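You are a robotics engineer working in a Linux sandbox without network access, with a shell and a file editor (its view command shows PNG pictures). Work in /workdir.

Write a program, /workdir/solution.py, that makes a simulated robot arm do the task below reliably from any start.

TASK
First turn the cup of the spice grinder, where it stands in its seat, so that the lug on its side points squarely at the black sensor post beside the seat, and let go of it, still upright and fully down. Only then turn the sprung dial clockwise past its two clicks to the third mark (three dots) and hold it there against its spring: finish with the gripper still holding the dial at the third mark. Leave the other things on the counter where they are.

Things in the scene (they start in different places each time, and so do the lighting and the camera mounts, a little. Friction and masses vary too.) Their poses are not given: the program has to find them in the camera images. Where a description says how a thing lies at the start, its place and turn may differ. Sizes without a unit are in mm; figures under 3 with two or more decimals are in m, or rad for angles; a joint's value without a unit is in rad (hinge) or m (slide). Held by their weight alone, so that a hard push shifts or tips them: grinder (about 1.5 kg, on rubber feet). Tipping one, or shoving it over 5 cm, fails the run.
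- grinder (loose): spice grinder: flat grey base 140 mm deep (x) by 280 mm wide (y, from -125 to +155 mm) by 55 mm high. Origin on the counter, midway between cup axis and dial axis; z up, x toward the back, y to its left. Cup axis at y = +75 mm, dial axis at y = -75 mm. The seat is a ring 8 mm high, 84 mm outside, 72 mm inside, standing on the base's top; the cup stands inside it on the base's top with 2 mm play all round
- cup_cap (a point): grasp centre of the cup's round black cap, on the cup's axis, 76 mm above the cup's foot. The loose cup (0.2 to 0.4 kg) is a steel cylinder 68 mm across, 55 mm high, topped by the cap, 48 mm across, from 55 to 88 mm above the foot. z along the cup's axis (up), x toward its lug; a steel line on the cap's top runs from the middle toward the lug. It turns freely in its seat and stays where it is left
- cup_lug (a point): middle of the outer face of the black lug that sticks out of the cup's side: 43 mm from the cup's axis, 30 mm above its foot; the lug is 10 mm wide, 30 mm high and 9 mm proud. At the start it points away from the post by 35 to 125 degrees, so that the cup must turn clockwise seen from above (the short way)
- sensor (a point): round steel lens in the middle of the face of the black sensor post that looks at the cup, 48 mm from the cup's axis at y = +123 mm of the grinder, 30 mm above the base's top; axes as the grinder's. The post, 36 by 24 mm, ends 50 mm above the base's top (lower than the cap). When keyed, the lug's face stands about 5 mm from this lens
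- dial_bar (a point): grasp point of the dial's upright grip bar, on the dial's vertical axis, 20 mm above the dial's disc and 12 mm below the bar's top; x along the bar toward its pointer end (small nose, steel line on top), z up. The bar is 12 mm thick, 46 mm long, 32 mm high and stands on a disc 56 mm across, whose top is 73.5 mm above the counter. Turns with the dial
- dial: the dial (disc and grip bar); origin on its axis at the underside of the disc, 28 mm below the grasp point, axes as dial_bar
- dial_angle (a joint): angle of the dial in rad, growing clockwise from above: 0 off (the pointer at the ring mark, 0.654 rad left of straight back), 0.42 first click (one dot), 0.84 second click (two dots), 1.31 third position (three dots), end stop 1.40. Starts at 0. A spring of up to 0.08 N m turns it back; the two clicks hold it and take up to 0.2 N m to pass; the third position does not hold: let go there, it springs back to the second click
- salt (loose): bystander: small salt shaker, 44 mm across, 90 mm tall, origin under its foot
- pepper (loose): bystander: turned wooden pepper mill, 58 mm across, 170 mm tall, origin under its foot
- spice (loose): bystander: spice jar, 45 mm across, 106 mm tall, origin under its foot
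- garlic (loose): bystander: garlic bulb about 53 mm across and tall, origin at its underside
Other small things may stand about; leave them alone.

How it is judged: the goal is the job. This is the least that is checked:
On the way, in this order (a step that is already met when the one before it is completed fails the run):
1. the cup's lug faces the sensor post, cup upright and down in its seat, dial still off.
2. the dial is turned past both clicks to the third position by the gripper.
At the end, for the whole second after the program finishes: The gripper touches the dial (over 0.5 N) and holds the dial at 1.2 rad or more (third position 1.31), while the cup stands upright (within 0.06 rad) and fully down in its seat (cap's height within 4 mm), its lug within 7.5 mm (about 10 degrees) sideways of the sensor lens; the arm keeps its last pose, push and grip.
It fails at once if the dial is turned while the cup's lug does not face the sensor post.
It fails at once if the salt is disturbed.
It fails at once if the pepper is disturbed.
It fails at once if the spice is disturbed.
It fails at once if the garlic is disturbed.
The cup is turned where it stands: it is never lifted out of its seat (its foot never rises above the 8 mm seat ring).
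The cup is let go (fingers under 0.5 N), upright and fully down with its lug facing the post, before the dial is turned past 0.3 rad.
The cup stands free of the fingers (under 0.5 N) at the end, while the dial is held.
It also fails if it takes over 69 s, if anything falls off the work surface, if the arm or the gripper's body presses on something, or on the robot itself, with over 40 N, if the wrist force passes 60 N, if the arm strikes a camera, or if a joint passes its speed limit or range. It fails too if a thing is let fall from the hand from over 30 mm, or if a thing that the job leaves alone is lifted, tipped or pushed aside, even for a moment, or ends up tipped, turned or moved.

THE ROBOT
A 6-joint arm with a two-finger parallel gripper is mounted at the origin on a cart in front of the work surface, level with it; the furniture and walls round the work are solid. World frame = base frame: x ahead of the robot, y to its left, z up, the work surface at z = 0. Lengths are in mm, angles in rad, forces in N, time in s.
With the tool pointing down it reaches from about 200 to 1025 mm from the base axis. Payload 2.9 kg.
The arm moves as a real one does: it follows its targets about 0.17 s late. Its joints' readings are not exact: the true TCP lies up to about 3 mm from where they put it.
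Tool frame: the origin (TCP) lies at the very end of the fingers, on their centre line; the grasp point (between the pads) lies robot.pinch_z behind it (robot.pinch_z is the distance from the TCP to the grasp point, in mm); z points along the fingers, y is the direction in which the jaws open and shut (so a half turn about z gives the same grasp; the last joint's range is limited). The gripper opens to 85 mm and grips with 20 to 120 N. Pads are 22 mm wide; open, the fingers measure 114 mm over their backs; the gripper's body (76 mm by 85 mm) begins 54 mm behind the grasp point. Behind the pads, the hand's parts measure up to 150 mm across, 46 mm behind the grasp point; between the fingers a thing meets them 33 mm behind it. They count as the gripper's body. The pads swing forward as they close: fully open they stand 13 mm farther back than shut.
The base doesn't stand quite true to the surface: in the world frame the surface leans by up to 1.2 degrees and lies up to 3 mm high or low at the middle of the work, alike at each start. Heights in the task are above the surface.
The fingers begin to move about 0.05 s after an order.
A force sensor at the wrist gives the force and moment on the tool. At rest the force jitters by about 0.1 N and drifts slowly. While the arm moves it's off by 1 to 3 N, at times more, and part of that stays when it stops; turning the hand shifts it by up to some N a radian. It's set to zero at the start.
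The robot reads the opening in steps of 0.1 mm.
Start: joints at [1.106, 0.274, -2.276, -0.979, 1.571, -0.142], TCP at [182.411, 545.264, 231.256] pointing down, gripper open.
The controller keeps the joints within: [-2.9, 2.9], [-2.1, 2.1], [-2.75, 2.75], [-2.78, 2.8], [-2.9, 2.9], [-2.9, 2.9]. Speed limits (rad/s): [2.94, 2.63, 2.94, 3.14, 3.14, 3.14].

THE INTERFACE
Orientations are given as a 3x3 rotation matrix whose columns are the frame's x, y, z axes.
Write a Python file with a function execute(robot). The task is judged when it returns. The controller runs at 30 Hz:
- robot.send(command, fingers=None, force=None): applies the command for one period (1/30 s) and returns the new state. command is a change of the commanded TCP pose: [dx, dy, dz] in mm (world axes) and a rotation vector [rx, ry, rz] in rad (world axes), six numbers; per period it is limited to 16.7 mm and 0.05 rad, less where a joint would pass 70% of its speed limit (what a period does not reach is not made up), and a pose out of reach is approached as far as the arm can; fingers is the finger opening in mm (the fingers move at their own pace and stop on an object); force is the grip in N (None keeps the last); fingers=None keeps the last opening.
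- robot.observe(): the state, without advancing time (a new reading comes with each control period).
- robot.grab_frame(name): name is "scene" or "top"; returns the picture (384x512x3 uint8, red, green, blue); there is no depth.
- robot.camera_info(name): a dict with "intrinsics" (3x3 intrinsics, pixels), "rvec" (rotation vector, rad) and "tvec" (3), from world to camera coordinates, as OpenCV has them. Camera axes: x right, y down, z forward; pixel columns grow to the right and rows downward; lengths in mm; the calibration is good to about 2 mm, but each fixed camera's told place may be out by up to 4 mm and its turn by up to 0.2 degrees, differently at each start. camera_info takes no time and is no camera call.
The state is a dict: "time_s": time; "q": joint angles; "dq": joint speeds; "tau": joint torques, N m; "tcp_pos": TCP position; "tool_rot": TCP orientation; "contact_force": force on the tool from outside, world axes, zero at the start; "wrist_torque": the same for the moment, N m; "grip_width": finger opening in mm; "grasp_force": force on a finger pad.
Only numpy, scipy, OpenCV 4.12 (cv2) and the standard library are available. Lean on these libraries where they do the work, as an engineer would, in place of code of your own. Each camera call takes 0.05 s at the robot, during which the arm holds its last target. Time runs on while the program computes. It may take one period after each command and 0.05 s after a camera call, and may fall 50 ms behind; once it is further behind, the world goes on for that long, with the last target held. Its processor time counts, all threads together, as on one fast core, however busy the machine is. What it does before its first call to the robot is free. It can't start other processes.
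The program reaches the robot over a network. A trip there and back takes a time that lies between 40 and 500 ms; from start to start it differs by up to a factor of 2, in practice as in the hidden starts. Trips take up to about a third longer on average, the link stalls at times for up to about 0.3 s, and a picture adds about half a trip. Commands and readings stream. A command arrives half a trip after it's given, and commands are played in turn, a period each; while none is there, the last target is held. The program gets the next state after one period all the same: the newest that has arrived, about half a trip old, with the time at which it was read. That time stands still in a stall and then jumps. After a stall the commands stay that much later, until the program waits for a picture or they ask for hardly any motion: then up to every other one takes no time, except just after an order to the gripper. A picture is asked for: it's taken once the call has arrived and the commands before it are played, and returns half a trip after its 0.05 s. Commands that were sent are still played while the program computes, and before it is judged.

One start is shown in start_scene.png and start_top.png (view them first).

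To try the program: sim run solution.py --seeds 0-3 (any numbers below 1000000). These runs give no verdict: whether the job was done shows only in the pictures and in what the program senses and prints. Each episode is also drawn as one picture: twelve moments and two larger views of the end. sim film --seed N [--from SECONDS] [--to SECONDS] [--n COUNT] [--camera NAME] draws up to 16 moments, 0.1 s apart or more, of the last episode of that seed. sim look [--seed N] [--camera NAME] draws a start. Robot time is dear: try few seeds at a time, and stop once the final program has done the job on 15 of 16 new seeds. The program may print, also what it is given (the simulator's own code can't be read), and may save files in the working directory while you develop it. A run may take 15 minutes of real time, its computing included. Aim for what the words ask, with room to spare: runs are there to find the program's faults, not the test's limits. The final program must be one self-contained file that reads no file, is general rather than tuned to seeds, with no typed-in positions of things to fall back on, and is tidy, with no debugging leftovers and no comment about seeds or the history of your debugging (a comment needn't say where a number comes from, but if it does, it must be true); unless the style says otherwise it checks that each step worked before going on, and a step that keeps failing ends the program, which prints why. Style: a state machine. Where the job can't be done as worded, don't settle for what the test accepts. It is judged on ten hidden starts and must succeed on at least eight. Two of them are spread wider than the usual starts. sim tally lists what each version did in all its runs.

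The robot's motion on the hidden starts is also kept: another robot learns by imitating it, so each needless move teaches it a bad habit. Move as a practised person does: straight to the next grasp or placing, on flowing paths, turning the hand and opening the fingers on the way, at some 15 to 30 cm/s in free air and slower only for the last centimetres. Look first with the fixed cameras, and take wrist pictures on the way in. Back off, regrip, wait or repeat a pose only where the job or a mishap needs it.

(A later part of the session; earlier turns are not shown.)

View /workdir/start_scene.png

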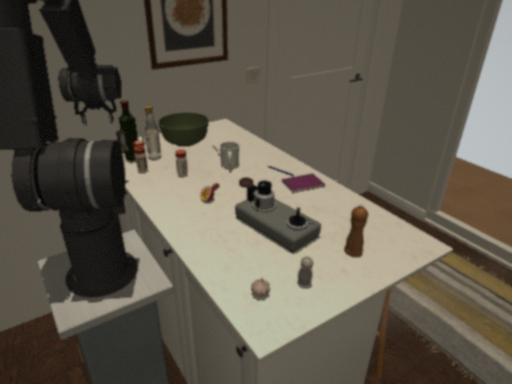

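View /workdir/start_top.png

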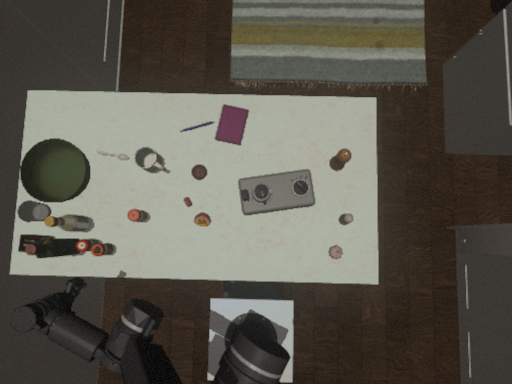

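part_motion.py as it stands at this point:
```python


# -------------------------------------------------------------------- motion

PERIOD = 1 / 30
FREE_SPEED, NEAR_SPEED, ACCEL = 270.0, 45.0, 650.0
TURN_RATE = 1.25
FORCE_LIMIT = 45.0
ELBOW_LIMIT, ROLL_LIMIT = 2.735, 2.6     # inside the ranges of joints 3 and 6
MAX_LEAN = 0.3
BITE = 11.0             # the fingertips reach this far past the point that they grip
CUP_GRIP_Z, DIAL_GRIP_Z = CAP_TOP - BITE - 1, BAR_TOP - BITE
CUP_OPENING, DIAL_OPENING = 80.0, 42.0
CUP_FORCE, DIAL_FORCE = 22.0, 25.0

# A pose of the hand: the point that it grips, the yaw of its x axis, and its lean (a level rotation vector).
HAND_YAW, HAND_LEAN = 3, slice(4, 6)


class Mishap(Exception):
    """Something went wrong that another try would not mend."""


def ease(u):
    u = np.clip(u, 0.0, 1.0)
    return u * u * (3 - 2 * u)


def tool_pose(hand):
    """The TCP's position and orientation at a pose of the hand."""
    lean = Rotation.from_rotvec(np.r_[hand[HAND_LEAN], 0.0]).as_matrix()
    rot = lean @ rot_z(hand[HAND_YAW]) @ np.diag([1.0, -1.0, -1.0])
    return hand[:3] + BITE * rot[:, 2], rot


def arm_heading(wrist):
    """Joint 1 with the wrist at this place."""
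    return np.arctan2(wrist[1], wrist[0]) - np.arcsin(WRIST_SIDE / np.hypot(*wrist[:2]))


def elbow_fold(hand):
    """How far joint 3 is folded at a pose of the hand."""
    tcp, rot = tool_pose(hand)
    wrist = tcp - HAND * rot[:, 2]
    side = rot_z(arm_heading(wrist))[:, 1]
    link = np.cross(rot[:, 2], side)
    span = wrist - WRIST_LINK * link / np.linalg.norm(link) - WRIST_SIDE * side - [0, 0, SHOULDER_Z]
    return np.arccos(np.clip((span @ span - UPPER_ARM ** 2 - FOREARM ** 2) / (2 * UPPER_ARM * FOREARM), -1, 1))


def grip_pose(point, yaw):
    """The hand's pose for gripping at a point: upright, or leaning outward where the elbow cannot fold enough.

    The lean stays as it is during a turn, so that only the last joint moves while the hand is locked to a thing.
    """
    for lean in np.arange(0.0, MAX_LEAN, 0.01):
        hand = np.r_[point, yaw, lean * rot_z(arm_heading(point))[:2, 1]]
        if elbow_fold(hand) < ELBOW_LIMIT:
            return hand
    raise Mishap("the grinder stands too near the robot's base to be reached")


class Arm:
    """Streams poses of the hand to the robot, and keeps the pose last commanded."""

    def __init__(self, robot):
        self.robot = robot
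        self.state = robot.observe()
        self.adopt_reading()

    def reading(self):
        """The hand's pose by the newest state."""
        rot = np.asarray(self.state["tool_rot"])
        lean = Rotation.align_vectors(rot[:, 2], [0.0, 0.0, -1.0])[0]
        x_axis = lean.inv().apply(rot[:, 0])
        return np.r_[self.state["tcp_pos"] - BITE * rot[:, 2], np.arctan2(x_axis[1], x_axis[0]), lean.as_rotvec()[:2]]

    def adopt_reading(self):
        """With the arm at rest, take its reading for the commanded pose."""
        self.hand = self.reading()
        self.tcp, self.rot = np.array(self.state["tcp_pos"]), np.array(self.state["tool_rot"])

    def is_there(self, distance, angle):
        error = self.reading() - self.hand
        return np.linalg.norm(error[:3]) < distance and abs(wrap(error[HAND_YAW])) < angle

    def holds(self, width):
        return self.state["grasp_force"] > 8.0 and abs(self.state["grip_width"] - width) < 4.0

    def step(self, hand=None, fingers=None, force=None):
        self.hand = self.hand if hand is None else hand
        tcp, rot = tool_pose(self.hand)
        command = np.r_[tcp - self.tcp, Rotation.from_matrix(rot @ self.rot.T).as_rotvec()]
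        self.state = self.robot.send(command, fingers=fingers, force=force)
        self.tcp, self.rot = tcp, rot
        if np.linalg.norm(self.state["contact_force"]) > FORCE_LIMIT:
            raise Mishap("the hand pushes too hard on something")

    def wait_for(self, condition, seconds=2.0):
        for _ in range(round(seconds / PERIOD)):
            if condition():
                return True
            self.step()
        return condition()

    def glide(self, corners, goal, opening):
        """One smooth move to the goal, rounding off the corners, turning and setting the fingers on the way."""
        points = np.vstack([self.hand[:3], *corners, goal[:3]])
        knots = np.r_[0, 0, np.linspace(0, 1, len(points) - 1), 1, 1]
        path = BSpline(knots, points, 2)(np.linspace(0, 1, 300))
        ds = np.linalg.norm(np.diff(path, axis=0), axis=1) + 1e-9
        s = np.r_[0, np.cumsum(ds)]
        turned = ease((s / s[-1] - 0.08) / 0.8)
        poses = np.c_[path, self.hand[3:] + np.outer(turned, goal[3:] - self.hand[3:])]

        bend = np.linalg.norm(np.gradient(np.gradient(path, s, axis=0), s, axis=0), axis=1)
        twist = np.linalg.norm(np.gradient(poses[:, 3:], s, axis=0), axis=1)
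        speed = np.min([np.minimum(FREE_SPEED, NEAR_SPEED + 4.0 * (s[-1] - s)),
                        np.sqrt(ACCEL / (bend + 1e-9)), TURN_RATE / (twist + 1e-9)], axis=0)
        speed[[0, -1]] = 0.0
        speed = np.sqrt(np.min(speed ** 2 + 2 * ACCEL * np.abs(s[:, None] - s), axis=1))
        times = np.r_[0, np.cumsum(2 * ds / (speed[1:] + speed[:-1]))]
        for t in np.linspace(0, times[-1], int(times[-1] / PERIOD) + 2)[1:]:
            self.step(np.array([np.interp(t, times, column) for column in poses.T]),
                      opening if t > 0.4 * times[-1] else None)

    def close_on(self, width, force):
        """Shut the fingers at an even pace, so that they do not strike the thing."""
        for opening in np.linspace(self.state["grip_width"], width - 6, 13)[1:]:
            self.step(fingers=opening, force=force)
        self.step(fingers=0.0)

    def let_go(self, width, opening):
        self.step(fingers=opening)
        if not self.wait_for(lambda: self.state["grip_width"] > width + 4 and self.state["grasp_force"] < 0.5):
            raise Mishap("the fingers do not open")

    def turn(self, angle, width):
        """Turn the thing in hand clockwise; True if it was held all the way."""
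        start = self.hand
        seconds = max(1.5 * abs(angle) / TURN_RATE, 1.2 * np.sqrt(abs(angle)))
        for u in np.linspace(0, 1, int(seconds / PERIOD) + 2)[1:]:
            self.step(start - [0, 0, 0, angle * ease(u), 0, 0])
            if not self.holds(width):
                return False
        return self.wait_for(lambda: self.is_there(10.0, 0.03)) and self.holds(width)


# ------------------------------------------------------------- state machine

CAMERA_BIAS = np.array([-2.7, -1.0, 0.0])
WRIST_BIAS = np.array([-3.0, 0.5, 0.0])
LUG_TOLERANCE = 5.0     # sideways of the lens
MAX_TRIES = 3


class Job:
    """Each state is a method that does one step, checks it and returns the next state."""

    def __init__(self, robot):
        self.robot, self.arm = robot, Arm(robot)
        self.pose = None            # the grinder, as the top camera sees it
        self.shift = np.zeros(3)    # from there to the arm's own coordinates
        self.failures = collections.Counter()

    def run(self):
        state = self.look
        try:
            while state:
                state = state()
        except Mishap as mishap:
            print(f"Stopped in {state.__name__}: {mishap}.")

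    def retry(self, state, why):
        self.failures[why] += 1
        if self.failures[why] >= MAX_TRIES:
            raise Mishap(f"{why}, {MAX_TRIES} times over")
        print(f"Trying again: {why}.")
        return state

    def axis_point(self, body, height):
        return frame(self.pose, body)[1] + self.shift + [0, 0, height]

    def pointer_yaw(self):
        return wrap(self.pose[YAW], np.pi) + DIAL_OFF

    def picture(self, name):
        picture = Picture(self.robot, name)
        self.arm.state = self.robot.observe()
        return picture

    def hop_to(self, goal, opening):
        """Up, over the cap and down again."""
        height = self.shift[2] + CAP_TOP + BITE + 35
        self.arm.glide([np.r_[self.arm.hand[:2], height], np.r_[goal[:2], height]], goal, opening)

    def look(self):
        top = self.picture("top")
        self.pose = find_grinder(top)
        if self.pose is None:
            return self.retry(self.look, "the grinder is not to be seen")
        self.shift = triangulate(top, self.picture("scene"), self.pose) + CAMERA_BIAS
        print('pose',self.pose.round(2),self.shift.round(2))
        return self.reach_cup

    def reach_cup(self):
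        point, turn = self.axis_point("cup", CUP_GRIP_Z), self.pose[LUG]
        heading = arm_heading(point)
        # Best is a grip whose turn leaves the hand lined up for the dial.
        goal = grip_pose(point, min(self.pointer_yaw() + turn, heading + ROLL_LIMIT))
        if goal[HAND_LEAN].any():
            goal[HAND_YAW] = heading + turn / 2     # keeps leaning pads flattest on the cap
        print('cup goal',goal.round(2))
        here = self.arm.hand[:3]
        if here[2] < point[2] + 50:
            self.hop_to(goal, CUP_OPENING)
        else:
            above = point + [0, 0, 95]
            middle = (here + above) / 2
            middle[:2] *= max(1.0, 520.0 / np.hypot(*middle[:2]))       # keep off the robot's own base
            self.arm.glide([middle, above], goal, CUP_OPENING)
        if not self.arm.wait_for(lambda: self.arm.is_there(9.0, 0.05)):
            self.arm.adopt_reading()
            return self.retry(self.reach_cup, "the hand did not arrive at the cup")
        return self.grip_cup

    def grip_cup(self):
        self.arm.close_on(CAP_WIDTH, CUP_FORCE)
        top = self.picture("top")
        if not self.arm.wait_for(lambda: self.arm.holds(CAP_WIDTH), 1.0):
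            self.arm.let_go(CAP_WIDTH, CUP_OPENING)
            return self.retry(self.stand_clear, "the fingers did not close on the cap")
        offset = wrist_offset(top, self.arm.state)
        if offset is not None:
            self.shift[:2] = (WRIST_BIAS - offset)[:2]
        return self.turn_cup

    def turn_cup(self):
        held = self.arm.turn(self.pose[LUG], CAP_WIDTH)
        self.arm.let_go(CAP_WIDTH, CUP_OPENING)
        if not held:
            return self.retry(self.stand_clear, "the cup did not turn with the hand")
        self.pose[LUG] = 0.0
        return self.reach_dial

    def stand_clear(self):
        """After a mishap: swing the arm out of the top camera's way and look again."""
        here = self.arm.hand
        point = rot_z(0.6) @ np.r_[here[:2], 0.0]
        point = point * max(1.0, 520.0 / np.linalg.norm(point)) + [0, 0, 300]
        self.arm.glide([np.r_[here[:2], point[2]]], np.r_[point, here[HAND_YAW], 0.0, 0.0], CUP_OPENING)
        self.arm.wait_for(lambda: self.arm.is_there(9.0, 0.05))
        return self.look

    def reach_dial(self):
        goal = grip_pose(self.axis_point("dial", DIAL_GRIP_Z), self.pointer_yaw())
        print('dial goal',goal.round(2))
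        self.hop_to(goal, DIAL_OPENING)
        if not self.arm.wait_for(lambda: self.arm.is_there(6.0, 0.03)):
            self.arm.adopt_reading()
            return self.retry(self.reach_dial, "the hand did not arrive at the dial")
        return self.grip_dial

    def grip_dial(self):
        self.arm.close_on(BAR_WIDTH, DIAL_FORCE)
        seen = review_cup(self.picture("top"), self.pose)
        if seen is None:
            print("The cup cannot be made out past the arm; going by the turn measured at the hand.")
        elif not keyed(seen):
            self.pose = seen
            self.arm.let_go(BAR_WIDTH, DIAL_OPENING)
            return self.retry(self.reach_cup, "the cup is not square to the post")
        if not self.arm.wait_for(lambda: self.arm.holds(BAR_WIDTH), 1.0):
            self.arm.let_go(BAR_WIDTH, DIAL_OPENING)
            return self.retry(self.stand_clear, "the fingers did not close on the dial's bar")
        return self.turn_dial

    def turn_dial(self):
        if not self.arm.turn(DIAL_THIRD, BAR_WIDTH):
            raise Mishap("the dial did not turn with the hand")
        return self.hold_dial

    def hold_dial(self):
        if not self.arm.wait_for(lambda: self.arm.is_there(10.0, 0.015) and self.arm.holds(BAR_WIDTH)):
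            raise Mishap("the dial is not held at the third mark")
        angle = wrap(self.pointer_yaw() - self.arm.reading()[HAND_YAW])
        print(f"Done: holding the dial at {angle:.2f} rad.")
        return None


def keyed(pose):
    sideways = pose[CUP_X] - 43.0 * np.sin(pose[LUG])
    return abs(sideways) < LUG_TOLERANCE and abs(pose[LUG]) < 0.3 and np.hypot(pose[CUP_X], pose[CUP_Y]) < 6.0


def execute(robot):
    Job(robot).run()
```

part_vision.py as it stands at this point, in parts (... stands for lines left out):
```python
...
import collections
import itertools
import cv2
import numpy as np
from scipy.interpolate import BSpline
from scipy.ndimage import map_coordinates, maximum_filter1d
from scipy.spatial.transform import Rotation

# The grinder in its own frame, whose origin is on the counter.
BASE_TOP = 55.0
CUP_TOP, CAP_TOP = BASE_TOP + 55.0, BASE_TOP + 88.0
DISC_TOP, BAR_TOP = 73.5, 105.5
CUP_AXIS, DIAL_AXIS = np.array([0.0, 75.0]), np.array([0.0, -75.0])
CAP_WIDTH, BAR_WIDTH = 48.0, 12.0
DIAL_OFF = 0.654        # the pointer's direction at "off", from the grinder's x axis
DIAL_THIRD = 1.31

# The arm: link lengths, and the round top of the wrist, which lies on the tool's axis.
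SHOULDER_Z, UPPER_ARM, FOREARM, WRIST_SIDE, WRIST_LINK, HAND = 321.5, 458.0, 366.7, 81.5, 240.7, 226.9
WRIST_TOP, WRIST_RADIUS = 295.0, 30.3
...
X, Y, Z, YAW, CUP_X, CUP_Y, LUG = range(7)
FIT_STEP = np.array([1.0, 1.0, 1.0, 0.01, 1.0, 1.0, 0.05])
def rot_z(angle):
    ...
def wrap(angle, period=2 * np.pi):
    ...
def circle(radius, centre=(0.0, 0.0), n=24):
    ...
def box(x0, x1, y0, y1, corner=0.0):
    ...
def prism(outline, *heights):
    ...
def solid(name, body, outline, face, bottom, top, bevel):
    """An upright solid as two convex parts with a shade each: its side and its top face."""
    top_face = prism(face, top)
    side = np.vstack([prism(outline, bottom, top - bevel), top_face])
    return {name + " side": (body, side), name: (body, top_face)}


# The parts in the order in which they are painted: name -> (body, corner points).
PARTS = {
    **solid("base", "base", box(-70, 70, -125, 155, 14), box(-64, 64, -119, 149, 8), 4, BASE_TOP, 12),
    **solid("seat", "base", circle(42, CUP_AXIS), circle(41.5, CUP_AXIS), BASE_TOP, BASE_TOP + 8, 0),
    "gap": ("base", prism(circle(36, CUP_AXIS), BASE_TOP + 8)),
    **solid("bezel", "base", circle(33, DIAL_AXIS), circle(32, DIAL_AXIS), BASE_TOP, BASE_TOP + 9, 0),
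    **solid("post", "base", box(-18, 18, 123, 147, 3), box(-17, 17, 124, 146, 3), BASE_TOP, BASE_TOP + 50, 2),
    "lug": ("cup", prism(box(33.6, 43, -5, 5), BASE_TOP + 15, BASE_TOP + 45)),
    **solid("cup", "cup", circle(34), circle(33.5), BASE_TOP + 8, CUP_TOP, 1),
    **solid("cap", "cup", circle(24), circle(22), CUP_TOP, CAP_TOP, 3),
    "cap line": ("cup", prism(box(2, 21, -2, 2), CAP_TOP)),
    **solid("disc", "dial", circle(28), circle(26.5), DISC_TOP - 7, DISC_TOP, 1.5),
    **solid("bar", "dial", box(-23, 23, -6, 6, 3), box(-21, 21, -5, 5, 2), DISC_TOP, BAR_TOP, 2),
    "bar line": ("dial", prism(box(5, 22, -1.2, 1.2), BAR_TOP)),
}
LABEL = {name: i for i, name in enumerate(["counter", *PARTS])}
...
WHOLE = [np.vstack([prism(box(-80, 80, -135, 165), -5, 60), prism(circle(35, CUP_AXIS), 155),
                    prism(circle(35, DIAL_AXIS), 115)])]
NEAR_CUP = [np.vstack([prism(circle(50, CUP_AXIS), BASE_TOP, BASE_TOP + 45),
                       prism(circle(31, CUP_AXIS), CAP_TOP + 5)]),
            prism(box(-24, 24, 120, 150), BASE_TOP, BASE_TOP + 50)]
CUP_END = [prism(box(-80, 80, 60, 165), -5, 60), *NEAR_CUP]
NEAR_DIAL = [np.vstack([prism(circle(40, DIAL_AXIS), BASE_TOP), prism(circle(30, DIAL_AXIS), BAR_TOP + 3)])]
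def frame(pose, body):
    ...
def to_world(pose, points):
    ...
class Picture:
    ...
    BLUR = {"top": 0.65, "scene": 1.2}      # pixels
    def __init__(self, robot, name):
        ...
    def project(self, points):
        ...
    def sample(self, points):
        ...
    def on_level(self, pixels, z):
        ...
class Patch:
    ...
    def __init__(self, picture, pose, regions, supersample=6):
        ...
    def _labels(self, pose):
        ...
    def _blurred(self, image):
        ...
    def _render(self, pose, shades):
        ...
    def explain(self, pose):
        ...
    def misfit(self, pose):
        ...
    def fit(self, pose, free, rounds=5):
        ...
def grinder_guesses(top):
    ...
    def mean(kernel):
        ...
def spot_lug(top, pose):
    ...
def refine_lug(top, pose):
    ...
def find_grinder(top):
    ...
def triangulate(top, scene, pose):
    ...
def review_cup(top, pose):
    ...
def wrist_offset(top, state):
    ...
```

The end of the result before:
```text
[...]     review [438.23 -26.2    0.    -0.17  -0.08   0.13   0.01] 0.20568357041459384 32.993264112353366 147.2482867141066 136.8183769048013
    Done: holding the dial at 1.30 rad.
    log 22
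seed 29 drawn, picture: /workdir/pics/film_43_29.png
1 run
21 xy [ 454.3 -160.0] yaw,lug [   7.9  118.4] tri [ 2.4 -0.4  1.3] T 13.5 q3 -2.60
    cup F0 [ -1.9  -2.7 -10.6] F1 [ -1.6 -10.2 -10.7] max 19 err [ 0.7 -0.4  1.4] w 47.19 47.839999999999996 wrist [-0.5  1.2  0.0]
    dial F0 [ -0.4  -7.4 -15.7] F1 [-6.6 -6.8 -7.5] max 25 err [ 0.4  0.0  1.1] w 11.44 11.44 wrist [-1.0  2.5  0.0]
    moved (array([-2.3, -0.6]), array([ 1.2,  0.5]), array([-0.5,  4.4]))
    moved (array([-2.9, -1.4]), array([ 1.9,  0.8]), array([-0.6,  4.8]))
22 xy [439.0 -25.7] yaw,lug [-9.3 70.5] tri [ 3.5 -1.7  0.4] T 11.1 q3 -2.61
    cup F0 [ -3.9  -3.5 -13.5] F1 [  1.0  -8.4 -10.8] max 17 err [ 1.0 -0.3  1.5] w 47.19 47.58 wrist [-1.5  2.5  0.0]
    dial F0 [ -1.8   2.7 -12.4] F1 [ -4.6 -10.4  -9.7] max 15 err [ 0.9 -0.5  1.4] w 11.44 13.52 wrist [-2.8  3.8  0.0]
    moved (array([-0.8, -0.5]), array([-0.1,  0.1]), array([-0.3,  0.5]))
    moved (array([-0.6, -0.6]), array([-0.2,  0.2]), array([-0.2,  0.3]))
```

```bash
cd /workdir; python3 - <<'E'
import re
s=open('part_vision.py').read().rstrip()+'\n'+open('part_motion.py').read()
s=''.join(l for l in s.splitlines(True) if not re.match(r"\s*print\('",l))
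def rep(a,b):
    global s
    assert a in s,a
    s=s.replace(a,b)
rep('''CAMERA_BIAS = np.array([-2.7, -1.0, 0.0])
WRIST_BIAS = np.array([-3.0, 0.5, 0.0])
LUG_TOLERANCE = 5.0     # sideways of the lens
''','''# Hand-eye calibration: the mean errors, found by touch, of aiming by both cameras and by the wrist's top.
CAMERA_BIAS = np.array([-2.7, -1.0, 0.0])
WRIST_BIAS = np.array([-3.0, 0.5, 0.0])
PAD_CREEP = 0.02        # share of a turn by which the cup lags the hand
LUG_TOLERANCE = 5.0     # sideways of the lens
''')
rep('self.arm.turn(self.pose[LUG], CAP_WIDTH)','self.arm.turn((1 + PAD_CREEP) * self.pose[LUG], CAP_WIDTH)')
a=s.index('def keyed');b=s.index('def execute');k=s[a:b];s=s[:a]+s[b:]
rep('class Job:','''def keyed(pose):
    """Whether the cup stands in its seat with its lug before the lens."""
    sideways = pose[CUP_X] - LUG_RADIUS * np.sin(pose[LUG])
    seated = np.hypot(pose[CUP_X], pose[CUP_Y]) < 6.0
    return seated and abs(pose[LUG]) < 0.3 and abs(sideways) < LUG_TOLERANCE


class Job:''')
rep('CAP_WIDTH, BAR_WIDTH = 48.0, 12.0','CAP_WIDTH, BAR_WIDTH, LUG_RADIUS = 48.0, 12.0, 43.0')
rep('box(33.6, 43,','box(33.6, LUG_RADIUS,')
rep('''    def reach_cup(self):
''','''    def reach_cup(self):
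''')
a=s.index('    def stand_clear');b=s.index('    def reach_dial');sc=s[a:b];s=s[:a]+s[b:]
rep('''        return None


def execute''','''        return None

'''+sc+'''
def execute''')
rep('''        if offset is not None:
''','''        if offset is not None:      # seeing its own wrist cancels most of the camera's error for the dial
''')
rep('''        if not self.arm.turn(DIAL_THIRD, BAR_WIDTH):''','''        # A bar that lies flat between the pads, as their width shows, has the hand's angle.
        if not self.arm.turn(DIAL_THIRD, BAR_WIDTH):''')
open('solution.py','w').write(s)
E
cat solution.py; awk 'length>120' solution.py
```

```text
"""Key the spice grinder's cup to its sensor post, then hold its dial at the third mark.

The grinder is found by fitting a rendered model of it to both fixed cameras.
A state machine (class Job) then does the work, checking each step.
Lengths are in mm, angles in rad, forces in N, times in s.
"""
import collections
import itertools

import cv2
import numpy as np
from scipy.interpolate import BSpline
from scipy.ndimage import map_coordinates, maximum_filter1d
from scipy.spatial.transform import Rotation

# The grinder in its own frame, whose origin is on the counter.
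BASE_TOP = 55.0
CUP_TOP, CAP_TOP = BASE_TOP + 55.0, BASE_TOP + 88.0
DISC_TOP, BAR_TOP = 73.5, 105.5
CUP_AXIS, DIAL_AXIS = np.array([0.0, 75.0]), np.array([0.0, -75.0])
CAP_WIDTH, BAR_WIDTH, LUG_RADIUS = 48.0, 12.0, 43.0
DIAL_OFF = 0.654        # the pointer's direction at "off", from the grinder's x axis
DIAL_THIRD = 1.31

# The arm: link lengths, and the round top of the wrist, which lies on the tool's axis.
SHOULDER_Z, UPPER_ARM, FOREARM, WRIST_SIDE, WRIST_LINK, HAND = 321.5, 458.0, 366.7, 81.5, 240.7, 226.9
WRIST_TOP, WRIST_RADIUS = 295.0, 30.3

# A pose of the model: the grinder's place and yaw, the cup's offset in its seat,
# and the lug's angle from the post, counter-clockwise.
X, Y, Z, YAW, CUP_X, CUP_Y, LUG = range(7)
FIT_STEP = np.array([1.0, 1.0, 1.0, 0.01, 1.0, 1.0, 0.05])


# ------------------------------------------------------------------ geometry

def rot_z(angle):
    c, s = np.cos(angle), np.sin(angle)
    return np.array([[c, -s, 0.0], [s, c, 0.0], [0.0, 0.0, 1.0]])


def wrap(angle, period=2 * np.pi):
    return (angle + period / 2) % period - period / 2


def circle(radius, centre=(0.0, 0.0), n=24):
    a = np.arange(n) * 2 * np.pi / n
    return radius * np.c_[np.cos(a), np.sin(a)] + centre


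def box(x0, x1, y0, y1, corner=0.0):
    corners = itertools.product((x0 + corner, x1 - corner), (y0 + corner, y1 - corner))
    return np.vstack([circle(corner, c, 12 if corner else 1) for c in corners])


def prism(outline, *heights):
    return np.vstack([np.c_[outline, np.full(len(outline), z)] for z in heights])


def solid(name, body, outline, face, bottom, top, bevel):
    """An upright solid as two convex parts with a shade each: its side and its top face."""
    top_face = prism(face, top)
    side = np.vstack([prism(outline, bottom, top - bevel), top_face])
    return {name + " side": (body, side), name: (body, top_face)}


# The parts in the order in which they are painted: name -> (body, corner points).
PARTS = {
    **solid("base", "base", box(-70, 70, -125, 155, 14), box(-64, 64, -119, 149, 8), 4, BASE_TOP, 12),
    **solid("seat", "base", circle(42, CUP_AXIS), circle(41.5, CUP_AXIS), BASE_TOP, BASE_TOP + 8, 0),
    "gap": ("base", prism(circle(36, CUP_AXIS), BASE_TOP + 8)),
    **solid("bezel", "base", circle(33, DIAL_AXIS), circle(32, DIAL_AXIS), BASE_TOP, BASE_TOP + 9, 0),
    **solid("post", "base", box(-18, 18, 123, 147, 3), box(-17, 17, 124, 146, 3), BASE_TOP, BASE_TOP + 50, 2),
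    "lug": ("cup", prism(box(33.6, LUG_RADIUS, -5, 5), BASE_TOP + 15, BASE_TOP + 45)),
    **solid("cup", "cup", circle(34), circle(33.5), BASE_TOP + 8, CUP_TOP, 1),
    **solid("cap", "cup", circle(24), circle(22), CUP_TOP, CAP_TOP, 3),
    "cap line": ("cup", prism(box(2, 21, -2, 2), CAP_TOP)),
    **solid("disc", "dial", circle(28), circle(26.5), DISC_TOP - 7, DISC_TOP, 1.5),
    **solid("bar", "dial", box(-23, 23, -6, 6, 3), box(-21, 21, -5, 5, 2), DISC_TOP, BAR_TOP, 2),
    "bar line": ("dial", prism(box(5, 22, -1.2, 1.2), BAR_TOP)),
}
LABEL = {name: i for i, name in enumerate(["counter", *PARTS])}
LABEL["lug"] = LABEL["cap"]     # the same black

# Convex regions round the model within which a picture is compared with it.
WHOLE = [np.vstack([prism(box(-80, 80, -135, 165), -5, 60), prism(circle(35, CUP_AXIS), 155),
                    prism(circle(35, DIAL_AXIS), 115)])]
NEAR_CUP = [np.vstack([prism(circle(50, CUP_AXIS), BASE_TOP, BASE_TOP + 45),
                       prism(circle(31, CUP_AXIS), CAP_TOP + 5)]),
            prism(box(-24, 24, 120, 150), BASE_TOP, BASE_TOP + 50)]
CUP_END = [prism(box(-80, 80, 60, 165), -5, 60), *NEAR_CUP]
NEAR_DIAL = [np.vstack([prism(circle(40, DIAL_AXIS), BASE_TOP), prism(circle(30, DIAL_AXIS), BAR_TOP + 3)])]


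def frame(pose, body):
    """Rotation and origin, in the world, of the base, the cup or the dial (at off)."""
    centre, angle = {"base": ((0.0, 0.0), 0.0),
                     "cup": (CUP_AXIS + pose[[CUP_X, CUP_Y]], np.pi / 2 + pose[LUG]),
                     "dial": (DIAL_AXIS, DIAL_OFF)}[body]
    return rot_z(pose[YAW] + angle), pose[:3] + rot_z(pose[YAW])[:, :2] @ centre


def to_world(pose, points):
    return points @ rot_z(pose[YAW]).T + pose[:3]


# -------------------------------------------------------------------- vision

class Picture:
    """A grey picture with its camera's calibration."""
    BLUR = {"top": 0.65, "scene": 1.2}      # pixels

    def __init__(self, robot, name):
        info = robot.camera_info(name)
        self.K = np.array(info["intrinsics"], float)
        self.R = cv2.Rodrigues(np.array(info["rvec"], float))[0]
        self.t = np.array(info["tvec"], float).ravel()
        self.eye = -self.R.T @ self.t
        self.blur = self.BLUR[name]
        self.grey = robot.grab_frame(name).mean(axis=2, dtype=np.float32)
        self.logs = np.log(self.grey + 10)

    def project(self, points):
        p = (points @ self.R.T + self.t) @ self.K.T
        return p[:, :2] / p[:, 2:]

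    def sample(self, points):
        """Log brightness at an array of world points."""
        pixels = self.project(points.reshape(-1, 3))
        return map_coordinates(self.logs, pixels.T[::-1], order=1, mode="nearest").reshape(points.shape[:-1])

    def on_level(self, pixels, z):
        rays = np.c_[pixels, np.ones(len(pixels))] @ np.linalg.inv(self.K).T @ self.R
        return (self.eye + rays * (z - self.eye[2]) / rays[:, 2:])[:, :2]


class Patch:
    """Part of a picture, to be explained by the model with one free shade per part."""

    def __init__(self, picture, pose, regions, supersample=6):
        self.picture, self.sub = picture, supersample
        outlines = [picture.project(to_world(pose, r)) for r in regions]
        points, size = np.vstack(outlines), np.array(picture.grey.shape[::-1])
        self.corner = np.clip(points.min(0).astype(int) - 2, 0, size - 8)
        far = np.clip(points.max(0).astype(int) + 4, self.corner + 8, size)
        grey = picture.grey[self.corner[1]:far[1], self.corner[0]:far[0]]
        mask = np.zeros(grey.shape, np.uint8)
        for outline in outlines:
            cv2.fillConvexPoly(mask, cv2.convexHull(np.round(outline - self.corner).astype(np.int32)), 1)
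        self.mask = mask > 0
        self.values = grey[self.mask]
        cells = np.arange(mask.size).reshape(mask.shape) * len(LABEL)
        self.cells = cells.repeat(self.sub, 0).repeat(self.sub, 1)

    def _labels(self, pose):
        frames = {body: frame(pose, body) for body in ("base", "cup", "dial")}
        order = list(PARTS)
        rot, origin = frames["cup"]
        if rot[:, 0] @ (self.picture.eye - origin) > 34:     # the lug is on the cup's near side
            order.remove("lug")
            order.insert(order.index("cup"), "lug")
        labels = np.zeros(self.cells.shape, np.uint8)
        for name in order:
            body, points = PARTS[name]
            rot, origin = frames[body]
            px = (self.picture.project(points @ rot.T + origin) - self.corner + 0.5) * self.sub - 0.5
            hull = cv2.convexHull(np.round(px * 16).astype(np.int32))
            cv2.fillConvexPoly(labels, hull, LABEL[name], cv2.LINE_8, 4)
        return labels

    def _blurred(self, image):
        return cv2.GaussianBlur(image, (5, 5), self.picture.blur)[self.mask]

    def _render(self, pose, shades):
        table = np.zeros(256, np.float32)
        table[:len(shades)] = shades
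        fine = cv2.LUT(self._labels(pose), table)
        return self._blurred(cv2.resize(fine, self.mask.shape[::-1], interpolation=cv2.INTER_AREA))

    def explain(self, pose):
        """The parts' best shades at this pose, and the residual that they leave."""
        n = len(LABEL)
        count = np.bincount((self.cells + self._labels(pose)).ravel(), minlength=self.mask.size * n)
        cover = self._blurred(count.reshape(*self.mask.shape, n).astype(np.float32)) / self.sub ** 2
        cover = cover.astype(float)
        shades = np.linalg.solve(cover.T @ cover + 0.01 * np.eye(n),
                                 cover.T @ self.values + 0.01 * self.values.mean())
        return shades, self.values - cover @ shades

    def misfit(self, pose):
        """The residual as a share of the patch's own contrast."""
        return self.explain(pose)[1].std() / (self.values.std() + 1e-6)

    def fit(self, pose, free, rounds=5):
        """Robust Gauss-Newton steps on the free entries of the pose."""
        pose = pose.copy()
        for _ in range(rounds):
            shades, residual = self.explain(pose)
            jac = np.array([self._render(pose + d, shades) - self._render(pose - d, shades)
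                            for d in np.diag(FIT_STEP)[free]]) / 2
            weighted = jac / np.hypot(1.0, residual / 8.0)
            step = np.linalg.solve(weighted @ jac.T + 20 * np.eye(len(free)), weighted @ residual)
            pose[free] += step.clip(-3, 3) * FIT_STEP[free]
            if np.abs(step).max() < 0.12:
                break
        return pose


def grinder_guesses(top):
    """(merit, rough pose), best first, from pairs of dark discs spaced like the cap and the dial."""
    scale = top.K[0, 0] / (top.eye[2] - BAR_TOP)
    n = int(np.ceil(38 * scale))
    v, u = np.mgrid[-n:n + 1, -n:n + 1]
    radius = np.hypot(u, v) / scale

    def mean(kernel):
        return cv2.filter2D(top.logs, -1, (kernel / kernel.sum()).astype(np.float32))

    ring = (radius > 28) & (radius < 37)
    sides = [mean(ring & m) for m in (u > abs(v), -u > abs(v), v > abs(u), -v > abs(u))]
    score = (np.min(sides, 0) + np.mean(sides, 0)) / 2 - mean(radius < 21)
    v, u = np.nonzero((score == cv2.dilate(score, np.ones((7, 7)))) & (score > 0.08))
    discs = np.c_[u, v][np.argsort(-score[v, u])[:80]]
    caps, dials = top.on_level(discs, CAP_TOP - 8), top.on_level(discs, DISC_TOP)
    spacing = np.linalg.norm(caps[:, None] - dials[None], axis=2)

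    dark = [prism(circle(14, CUP_AXIS, 12), CAP_TOP), prism(circle(19, DIAL_AXIS, 12), DISC_TOP),
            prism(np.array(list(itertools.product((-9, -3, 3, 9), (131, 135, 139)))), BASE_TOP + 50)]
    plain = [*itertools.product(range(-55, 56, 22), (-25, -8, 9)), *itertools.product((-55, 55), (-110, 115, 135))]
    around = [*itertools.product((-90, 90), range(-120, 151, 54)), *itertools.product((-50, 0, 50), (-145, 175))]
    probes = np.vstack(dark + [prism(np.array(plain), BASE_TOP), prism(np.array(around), BASE_TOP)])
    guesses = []
    for i, j in np.argwhere(abs(spacing - np.linalg.norm(CUP_AXIS - DIAL_AXIS)) < 15):
        dx, dy = caps[i] - dials[j]
        pose = np.r_[(caps[i] + dials[j]) / 2, 0, np.arctan2(-dx, dy), 0, 0, np.pi / 2]
        blacks, base, counter = np.split(top.sample(to_world(pose, probes)), [36, 36 + len(plain)])
        contrast = np.median(base) - blacks.reshape(3, -1).mean(1).max()
        contrast = min(contrast, np.median(counter) - np.median(base) + 0.2, 0.5)
        guesses.append((contrast / (0.1 + base.std() / 2 + counter.std() / 2), pose))
    return sorted((g for g in guesses if g[0] > 0.3), key=lambda g: -g[0])


def spot_lug(top, pose):
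    """The pose with the lug roughly where the model fits best, near where the cap shows a bright line."""
    patch = Patch(top, pose, NEAR_CUP, 4)
    probes = np.array([[(r, side, CAP_TOP) for r in (7, 10, 13, 16)] for side in (0, -6, 6)])
    trials = [np.r_[pose[:LUG], angle] for angle in np.radians(np.arange(-40, 161, 8))]
    errors = np.array([np.abs(patch.explain(trial)[1]).mean() for trial in trials])
    frames = [frame(trial, "cup") for trial in trials]
    line, left, right = top.sample(np.array([probes @ rot.T + origin for rot, origin in frames])).mean(2).T
    brightness = maximum_filter1d(line - (left + right) / 2, 5)
    return trials[np.argmin(np.log(errors + 1e-6) - 0.3 * brightness)]


def refine_lug(top, pose):
    """Fit the lug's angle to the lug and the cap's line alone, so that shadows elsewhere do not count."""
    toward = rot_z(np.pi / 2 + pose[LUG])[:2, 0]
    regions = [prism(circle(16, CUP_AXIS + 40 * toward), BASE_TOP + 40),
               prism(circle(11, CUP_AXIS + 9 * toward), CAP_TOP)]
    return Patch(top, pose, regions, 12).fit(pose, [LUG], 8)


def find_grinder(top):
    """The model's pose in the top camera, or None if nothing there fits it."""
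    guesses = [(Patch(top, pose, WHOLE, 3), pose, merit) for merit, pose in grinder_guesses(top)[:8]]
    if not guesses:
        return None
    patch, pose, _ = min(guesses, key=lambda g: g[0].misfit(g[1]) - 0.2 * g[2])
    pose = patch.fit(pose, [X, Y, YAW], 3)
    if patch.misfit(pose) > 0.75:
        return None
    patch = Patch(top, pose, NEAR_CUP + NEAR_DIAL)
    pose = patch.fit(pose, [X, Y, YAW, CUP_X, CUP_Y], 2)
    pose = patch.fit(spot_lug(top, pose), [X, Y, YAW, CUP_X, CUP_Y, LUG], 6)
    return refine_lug(top, pose)


def triangulate(top, scene, pose):
    """The shift that brings the top camera's pose to where both cameras together put the grinder."""
    other = Patch(scene, pose, WHOLE, 3).fit(pose, [X, Y], 4)
    other = Patch(scene, other, NEAR_CUP + NEAR_DIAL, 4).fit(other, [X, Y], 4)
    if np.linalg.norm(other[:3] - pose[:3]) > 20:
        return np.zeros(3)
    rows, wanted = [np.array([[0.0, 0.0, 1.0]])], [[0.0]]        # the counter is near z = 0
    for picture, seen in ((top, pose), (scene, other)):
        ray = seen[:3] + [0, 0, BAR_TOP] - picture.eye
        across = np.eye(3) - np.outer(ray, ray) / (ray @ ray)
        rows.append(across)
        wanted.append(across @ (seen[:3] - pose[:3]))
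    return np.linalg.lstsq(np.vstack(rows), np.concatenate(wanted), rcond=None)[0]


def review_cup(top, pose):
    """The pose found afresh from the grinder's cup end, or None if the arm hides the cup."""
    pose = np.r_[pose[:LUG], 0.0]
    pose = Patch(top, pose, CUP_END, 4).fit(pose, [X, Y, YAW], 5)
    patch = Patch(top, pose, NEAR_CUP)
    pose = patch.fit(pose, [X, Y, CUP_X, CUP_Y], 3)
    pose = patch.fit(spot_lug(top, pose), [X, Y, CUP_X, CUP_Y, LUG], 5)
    shades = patch.explain(pose)[0]
    cap, line, cup = (shades[LABEL[name]] for name in ("cap", "cap line", "cup"))
    return refine_lug(top, pose) if patch.misfit(pose) < 0.64 and min(line, cup) > 1.15 * cap else None


def wrist_offset(top, state):
    """Where the top camera sees the round top of the wrist, less where the joints put it; or None."""
    centre = state["tcp_pos"] - WRIST_TOP * np.asarray(state["tool_rot"])[:, 2]
    rim = prism(circle(1.0, n=48), 0.0) @ np.transpose(state["tool_rot"])
    best = np.zeros(3)
    for pitch, count in ((1.0, 12), (0.25, 4)):
        shifts = best + prism(pitch * np.mgrid[-count:count + 1, -count:count + 1].reshape(2, -1).T, 0.0)
        inner, outer = (top.sample(centre + shifts[:, None] + (WRIST_RADIUS + d) * rim) for d in (-1.5, 1.5))
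        edge = np.sqrt(np.abs(outer - inner)).mean(1)
        best = shifts[edge.argmax()]
    return best if edge.max() > 0.4 and np.abs(best).max() < 12 else None


# -------------------------------------------------------------------- motion

PERIOD = 1 / 30
FREE_SPEED, NEAR_SPEED, ACCEL = 270.0, 45.0, 650.0
TURN_RATE = 1.25
FORCE_LIMIT = 45.0
ELBOW_LIMIT, ROLL_LIMIT = 2.735, 2.6     # inside the ranges of joints 3 and 6
MAX_LEAN = 0.3
BITE = 11.0             # the fingertips reach this far past the point that they grip
CUP_GRIP_Z, DIAL_GRIP_Z = CAP_TOP - BITE - 1, BAR_TOP - BITE
CUP_OPENING, DIAL_OPENING = 80.0, 42.0
CUP_FORCE, DIAL_FORCE = 22.0, 25.0

# A pose of the hand: the point that it grips, the yaw of its x axis, and its lean (a level rotation vector).
HAND_YAW, HAND_LEAN = 3, slice(4, 6)


class Mishap(Exception):
    """Something went wrong that another try would not mend."""


def ease(u):
    u = np.clip(u, 0.0, 1.0)
    return u * u * (3 - 2 * u)


def tool_pose(hand):
    """The TCP's position and orientation at a pose of the hand."""
    lean = Rotation.from_rotvec(np.r_[hand[HAND_LEAN], 0.0]).as_matrix()
    rot = lean @ rot_z(hand[HAND_YAW]) @ np.diag([1.0, -1.0, -1.0])
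    return hand[:3] + BITE * rot[:, 2], rot


def arm_heading(wrist):
    """Joint 1 with the wrist at this place."""
    return np.arctan2(wrist[1], wrist[0]) - np.arcsin(WRIST_SIDE / np.hypot(*wrist[:2]))


def elbow_fold(hand):
    """How far joint 3 is folded at a pose of the hand."""
    tcp, rot = tool_pose(hand)
    wrist = tcp - HAND * rot[:, 2]
    side = rot_z(arm_heading(wrist))[:, 1]
    link = np.cross(rot[:, 2], side)
    span = wrist - WRIST_LINK * link / np.linalg.norm(link) - WRIST_SIDE * side - [0, 0, SHOULDER_Z]
    return np.arccos(np.clip((span @ span - UPPER_ARM ** 2 - FOREARM ** 2) / (2 * UPPER_ARM * FOREARM), -1, 1))


def grip_pose(point, yaw):
    """The hand's pose for gripping at a point: upright, or leaning outward where the elbow cannot fold enough.

    The lean stays as it is during a turn, so that only the last joint moves while the hand is locked to a thing.
    """
    for lean in np.arange(0.0, MAX_LEAN, 0.01):
        hand = np.r_[point, yaw, lean * rot_z(arm_heading(point))[:2, 1]]
        if elbow_fold(hand) < ELBOW_LIMIT:
            return hand
    raise Mishap("the grinder stands too near the robot's base to be reached")


class Arm:
    """Streams poses of the hand to the robot, and keeps the pose last commanded."""

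    def __init__(self, robot):
        self.robot = robot
        self.state = robot.observe()
        self.adopt_reading()

    def reading(self):
        """The hand's pose by the newest state."""
        rot = np.asarray(self.state["tool_rot"])
        lean = Rotation.align_vectors(rot[:, 2], [0.0, 0.0, -1.0])[0]
        x_axis = lean.inv().apply(rot[:, 0])
        return np.r_[self.state["tcp_pos"] - BITE * rot[:, 2], np.arctan2(x_axis[1], x_axis[0]), lean.as_rotvec()[:2]]

    def adopt_reading(self):
        """With the arm at rest, take its reading for the commanded pose."""
        self.hand = self.reading()
        self.tcp, self.rot = np.array(self.state["tcp_pos"]), np.array(self.state["tool_rot"])

    def is_there(self, distance, angle):
        error = self.reading() - self.hand
        return np.linalg.norm(error[:3]) < distance and abs(wrap(error[HAND_YAW])) < angle

    def holds(self, width):
        return self.state["grasp_force"] > 8.0 and abs(self.state["grip_width"] - width) < 4.0

    def step(self, hand=None, fingers=None, force=None):
        self.hand = self.hand if hand is None else hand
        tcp, rot = tool_pose(self.hand)
        command = np.r_[tcp - self.tcp, Rotation.from_matrix(rot @ self.rot.T).as_rotvec()]
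        self.state = self.robot.send(command, fingers=fingers, force=force)
        self.tcp, self.rot = tcp, rot
        if np.linalg.norm(self.state["contact_force"]) > FORCE_LIMIT:
            raise Mishap("the hand pushes too hard on something")

    def wait_for(self, condition, seconds=2.0):
        for _ in range(round(seconds / PERIOD)):
            if condition():
                return True
            self.step()
        return condition()

    def glide(self, corners, goal, opening):
        """One smooth move to the goal, rounding off the corners, turning and setting the fingers on the way."""
        points = np.vstack([self.hand[:3], *corners, goal[:3]])
        knots = np.r_[0, 0, np.linspace(0, 1, len(points) - 1), 1, 1]
        path = BSpline(knots, points, 2)(np.linspace(0, 1, 300))
        ds = np.linalg.norm(np.diff(path, axis=0), axis=1) + 1e-9
        s = np.r_[0, np.cumsum(ds)]
        turned = ease((s / s[-1] - 0.08) / 0.8)
        poses = np.c_[path, self.hand[3:] + np.outer(turned, goal[3:] - self.hand[3:])]

        bend = np.linalg.norm(np.gradient(np.gradient(path, s, axis=0), s, axis=0), axis=1)
        twist = np.linalg.norm(np.gradient(poses[:, 3:], s, axis=0), axis=1)
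        speed = np.min([np.minimum(FREE_SPEED, NEAR_SPEED + 4.0 * (s[-1] - s)),
                        np.sqrt(ACCEL / (bend + 1e-9)), TURN_RATE / (twist + 1e-9)], axis=0)
        speed[[0, -1]] = 0.0
        speed = np.sqrt(np.min(speed ** 2 + 2 * ACCEL * np.abs(s[:, None] - s), axis=1))
        times = np.r_[0, np.cumsum(2 * ds / (speed[1:] + speed[:-1]))]
        for t in np.linspace(0, times[-1], int(times[-1] / PERIOD) + 2)[1:]:
            self.step(np.array([np.interp(t, times, column) for column in poses.T]),
                      opening if t > 0.4 * times[-1] else None)

    def close_on(self, width, force):
        """Shut the fingers at an even pace, so that they do not strike the thing."""
        for opening in np.linspace(self.state["grip_width"], width - 6, 13)[1:]:
            self.step(fingers=opening, force=force)
        self.step(fingers=0.0)

    def let_go(self, width, opening):
        self.step(fingers=opening)
        if not self.wait_for(lambda: self.state["grip_width"] > width + 4 and self.state["grasp_force"] < 0.5):
            raise Mishap("the fingers do not open")

    def turn(self, angle, width):
        """Turn the thing in hand clockwise; True if it was held all the way."""
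        start = self.hand
        seconds = max(1.5 * abs(angle) / TURN_RATE, 1.2 * np.sqrt(abs(angle)))
        for u in np.linspace(0, 1, int(seconds / PERIOD) + 2)[1:]:
            self.step(start - [0, 0, 0, angle * ease(u), 0, 0])
            if not self.holds(width):
                return False
        return self.wait_for(lambda: self.is_there(10.0, 0.03)) and self.holds(width)


# ------------------------------------------------------------- state machine

# Hand-eye calibration: the mean errors, found by touch, of aiming by both cameras and by the wrist's top.
CAMERA_BIAS = np.array([-2.7, -1.0, 0.0])
WRIST_BIAS = np.array([-3.0, 0.5, 0.0])
PAD_CREEP = 0.02        # share of a turn by which the cup lags the hand
LUG_TOLERANCE = 5.0     # sideways of the lens
MAX_TRIES = 3


def keyed(pose):
    """Whether the cup stands in its seat with its lug before the lens."""
    sideways = pose[CUP_X] - LUG_RADIUS * np.sin(pose[LUG])
    seated = np.hypot(pose[CUP_X], pose[CUP_Y]) < 6.0
    return seated and abs(pose[LUG]) < 0.3 and abs(sideways) < LUG_TOLERANCE


class Job:
    """Each state is a method that does one step, checks it and returns the next state."""

    def __init__(self, robot):
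        self.robot, self.arm = robot, Arm(robot)
        self.pose = None            # the grinder, as the top camera sees it
        self.shift = np.zeros(3)    # from there to the arm's own coordinates
        self.failures = collections.Counter()

    def run(self):
        state = self.look
        try:
            while state:
                state = state()
        except Mishap as mishap:
            print(f"Stopped in {state.__name__}: {mishap}.")

    def retry(self, state, why):
        self.failures[why] += 1
        if self.failures[why] >= MAX_TRIES:
            raise Mishap(f"{why}, {MAX_TRIES} times over")
        print(f"Trying again: {why}.")
        return state

    def axis_point(self, body, height):
        return frame(self.pose, body)[1] + self.shift + [0, 0, height]

    def pointer_yaw(self):
        return wrap(self.pose[YAW], np.pi) + DIAL_OFF

    def picture(self, name):
        picture = Picture(self.robot, name)
        self.arm.state = self.robot.observe()
        return picture

    def hop_to(self, goal, opening):
        """Up, over the cap and down again."""
        height = self.shift[2] + CAP_TOP + BITE + 35
        self.arm.glide([np.r_[self.arm.hand[:2], height], np.r_[goal[:2], height]], goal, opening)

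    def look(self):
        top = self.picture("top")
        self.pose = find_grinder(top)
        if self.pose is None:
            return self.retry(self.look, "the grinder is not to be seen")
        self.shift = triangulate(top, self.picture("scene"), self.pose) + CAMERA_BIAS
        return self.reach_cup

    def reach_cup(self):
        point, turn = self.axis_point("cup", CUP_GRIP_Z), self.pose[LUG]
        heading = arm_heading(point)
        # Best is a grip whose turn leaves the hand lined up for the dial.
        goal = grip_pose(point, min(self.pointer_yaw() + turn, heading + ROLL_LIMIT))
        if goal[HAND_LEAN].any():
            goal[HAND_YAW] = heading + turn / 2     # keeps leaning pads flattest on the cap
        here = self.arm.hand[:3]
        if here[2] < point[2] + 50:
            self.hop_to(goal, CUP_OPENING)
        else:
            above = point + [0, 0, 95]
            middle = (here + above) / 2
            middle[:2] *= max(1.0, 520.0 / np.hypot(*middle[:2]))       # keep off the robot's own base
            self.arm.glide([middle, above], goal, CUP_OPENING)
        if not self.arm.wait_for(lambda: self.arm.is_there(9.0, 0.05)):
            self.arm.adopt_reading()
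            return self.retry(self.reach_cup, "the hand did not arrive at the cup")
        return self.grip_cup

    def grip_cup(self):
        self.arm.close_on(CAP_WIDTH, CUP_FORCE)
        top = self.picture("top")
        if not self.arm.wait_for(lambda: self.arm.holds(CAP_WIDTH), 1.0):
            self.arm.let_go(CAP_WIDTH, CUP_OPENING)
            return self.retry(self.stand_clear, "the fingers did not close on the cap")
        offset = wrist_offset(top, self.arm.state)
        if offset is not None:      # seeing its own wrist cancels most of the camera's error for the dial
            self.shift[:2] = (WRIST_BIAS - offset)[:2]
        return self.turn_cup

    def turn_cup(self):
        held = self.arm.turn((1 + PAD_CREEP) * self.pose[LUG], CAP_WIDTH)
        self.arm.let_go(CAP_WIDTH, CUP_OPENING)
        if not held:
            return self.retry(self.stand_clear, "the cup did not turn with the hand")
        self.pose[LUG] = 0.0
        return self.reach_dial

    def reach_dial(self):
        goal = grip_pose(self.axis_point("dial", DIAL_GRIP_Z), self.pointer_yaw())
        self.hop_to(goal, DIAL_OPENING)
        if not self.arm.wait_for(lambda: self.arm.is_there(6.0, 0.03)):
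            self.arm.adopt_reading()
            return self.retry(self.reach_dial, "the hand did not arrive at the dial")
        return self.grip_dial

    def grip_dial(self):
        self.arm.close_on(BAR_WIDTH, DIAL_FORCE)
        seen = review_cup(self.picture("top"), self.pose)
        if seen is None:
            print("The cup cannot be made out past the arm; going by the turn measured at the hand.")
        elif not keyed(seen):
            self.pose = seen
            self.arm.let_go(BAR_WIDTH, DIAL_OPENING)
            return self.retry(self.reach_cup, "the cup is not square to the post")
        if not self.arm.wait_for(lambda: self.arm.holds(BAR_WIDTH), 1.0):
            self.arm.let_go(BAR_WIDTH, DIAL_OPENING)
            return self.retry(self.stand_clear, "the fingers did not close on the dial's bar")
        return self.turn_dial

    def turn_dial(self):
        # A bar that lies flat between the pads, as their width shows, has the hand's angle.
        if not self.arm.turn(DIAL_THIRD, BAR_WIDTH):
            raise Mishap("the dial did not turn with the hand")
        return self.hold_dial

    def hold_dial(self):
        if not self.arm.wait_for(lambda: self.arm.is_there(10.0, 0.015) and self.arm.holds(BAR_WIDTH)):
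            raise Mishap("the dial is not held at the third mark")
        angle = wrap(self.pointer_yaw() - self.arm.reading()[HAND_YAW])
        print(f"Done: holding the dial at {angle:.2f} rad.")
        return None

    def stand_clear(self):
        """After a mishap: swing the arm out of the top camera's way and look again."""
        here = self.arm.hand
        point = rot_z(0.6) @ np.r_[here[:2], 0.0]
        point = point * max(1.0, 520.0 / np.linalg.norm(point)) + [0, 0, 300]
        self.arm.glide([np.r_[here[:2], point[2]]], np.r_[point, here[HAND_YAW], 0.0, 0.0], CUP_OPENING)
        self.arm.wait_for(lambda: self.arm.is_there(9.0, 0.05))
        return self.look


def execute(robot):
    Job(robot).run()
```

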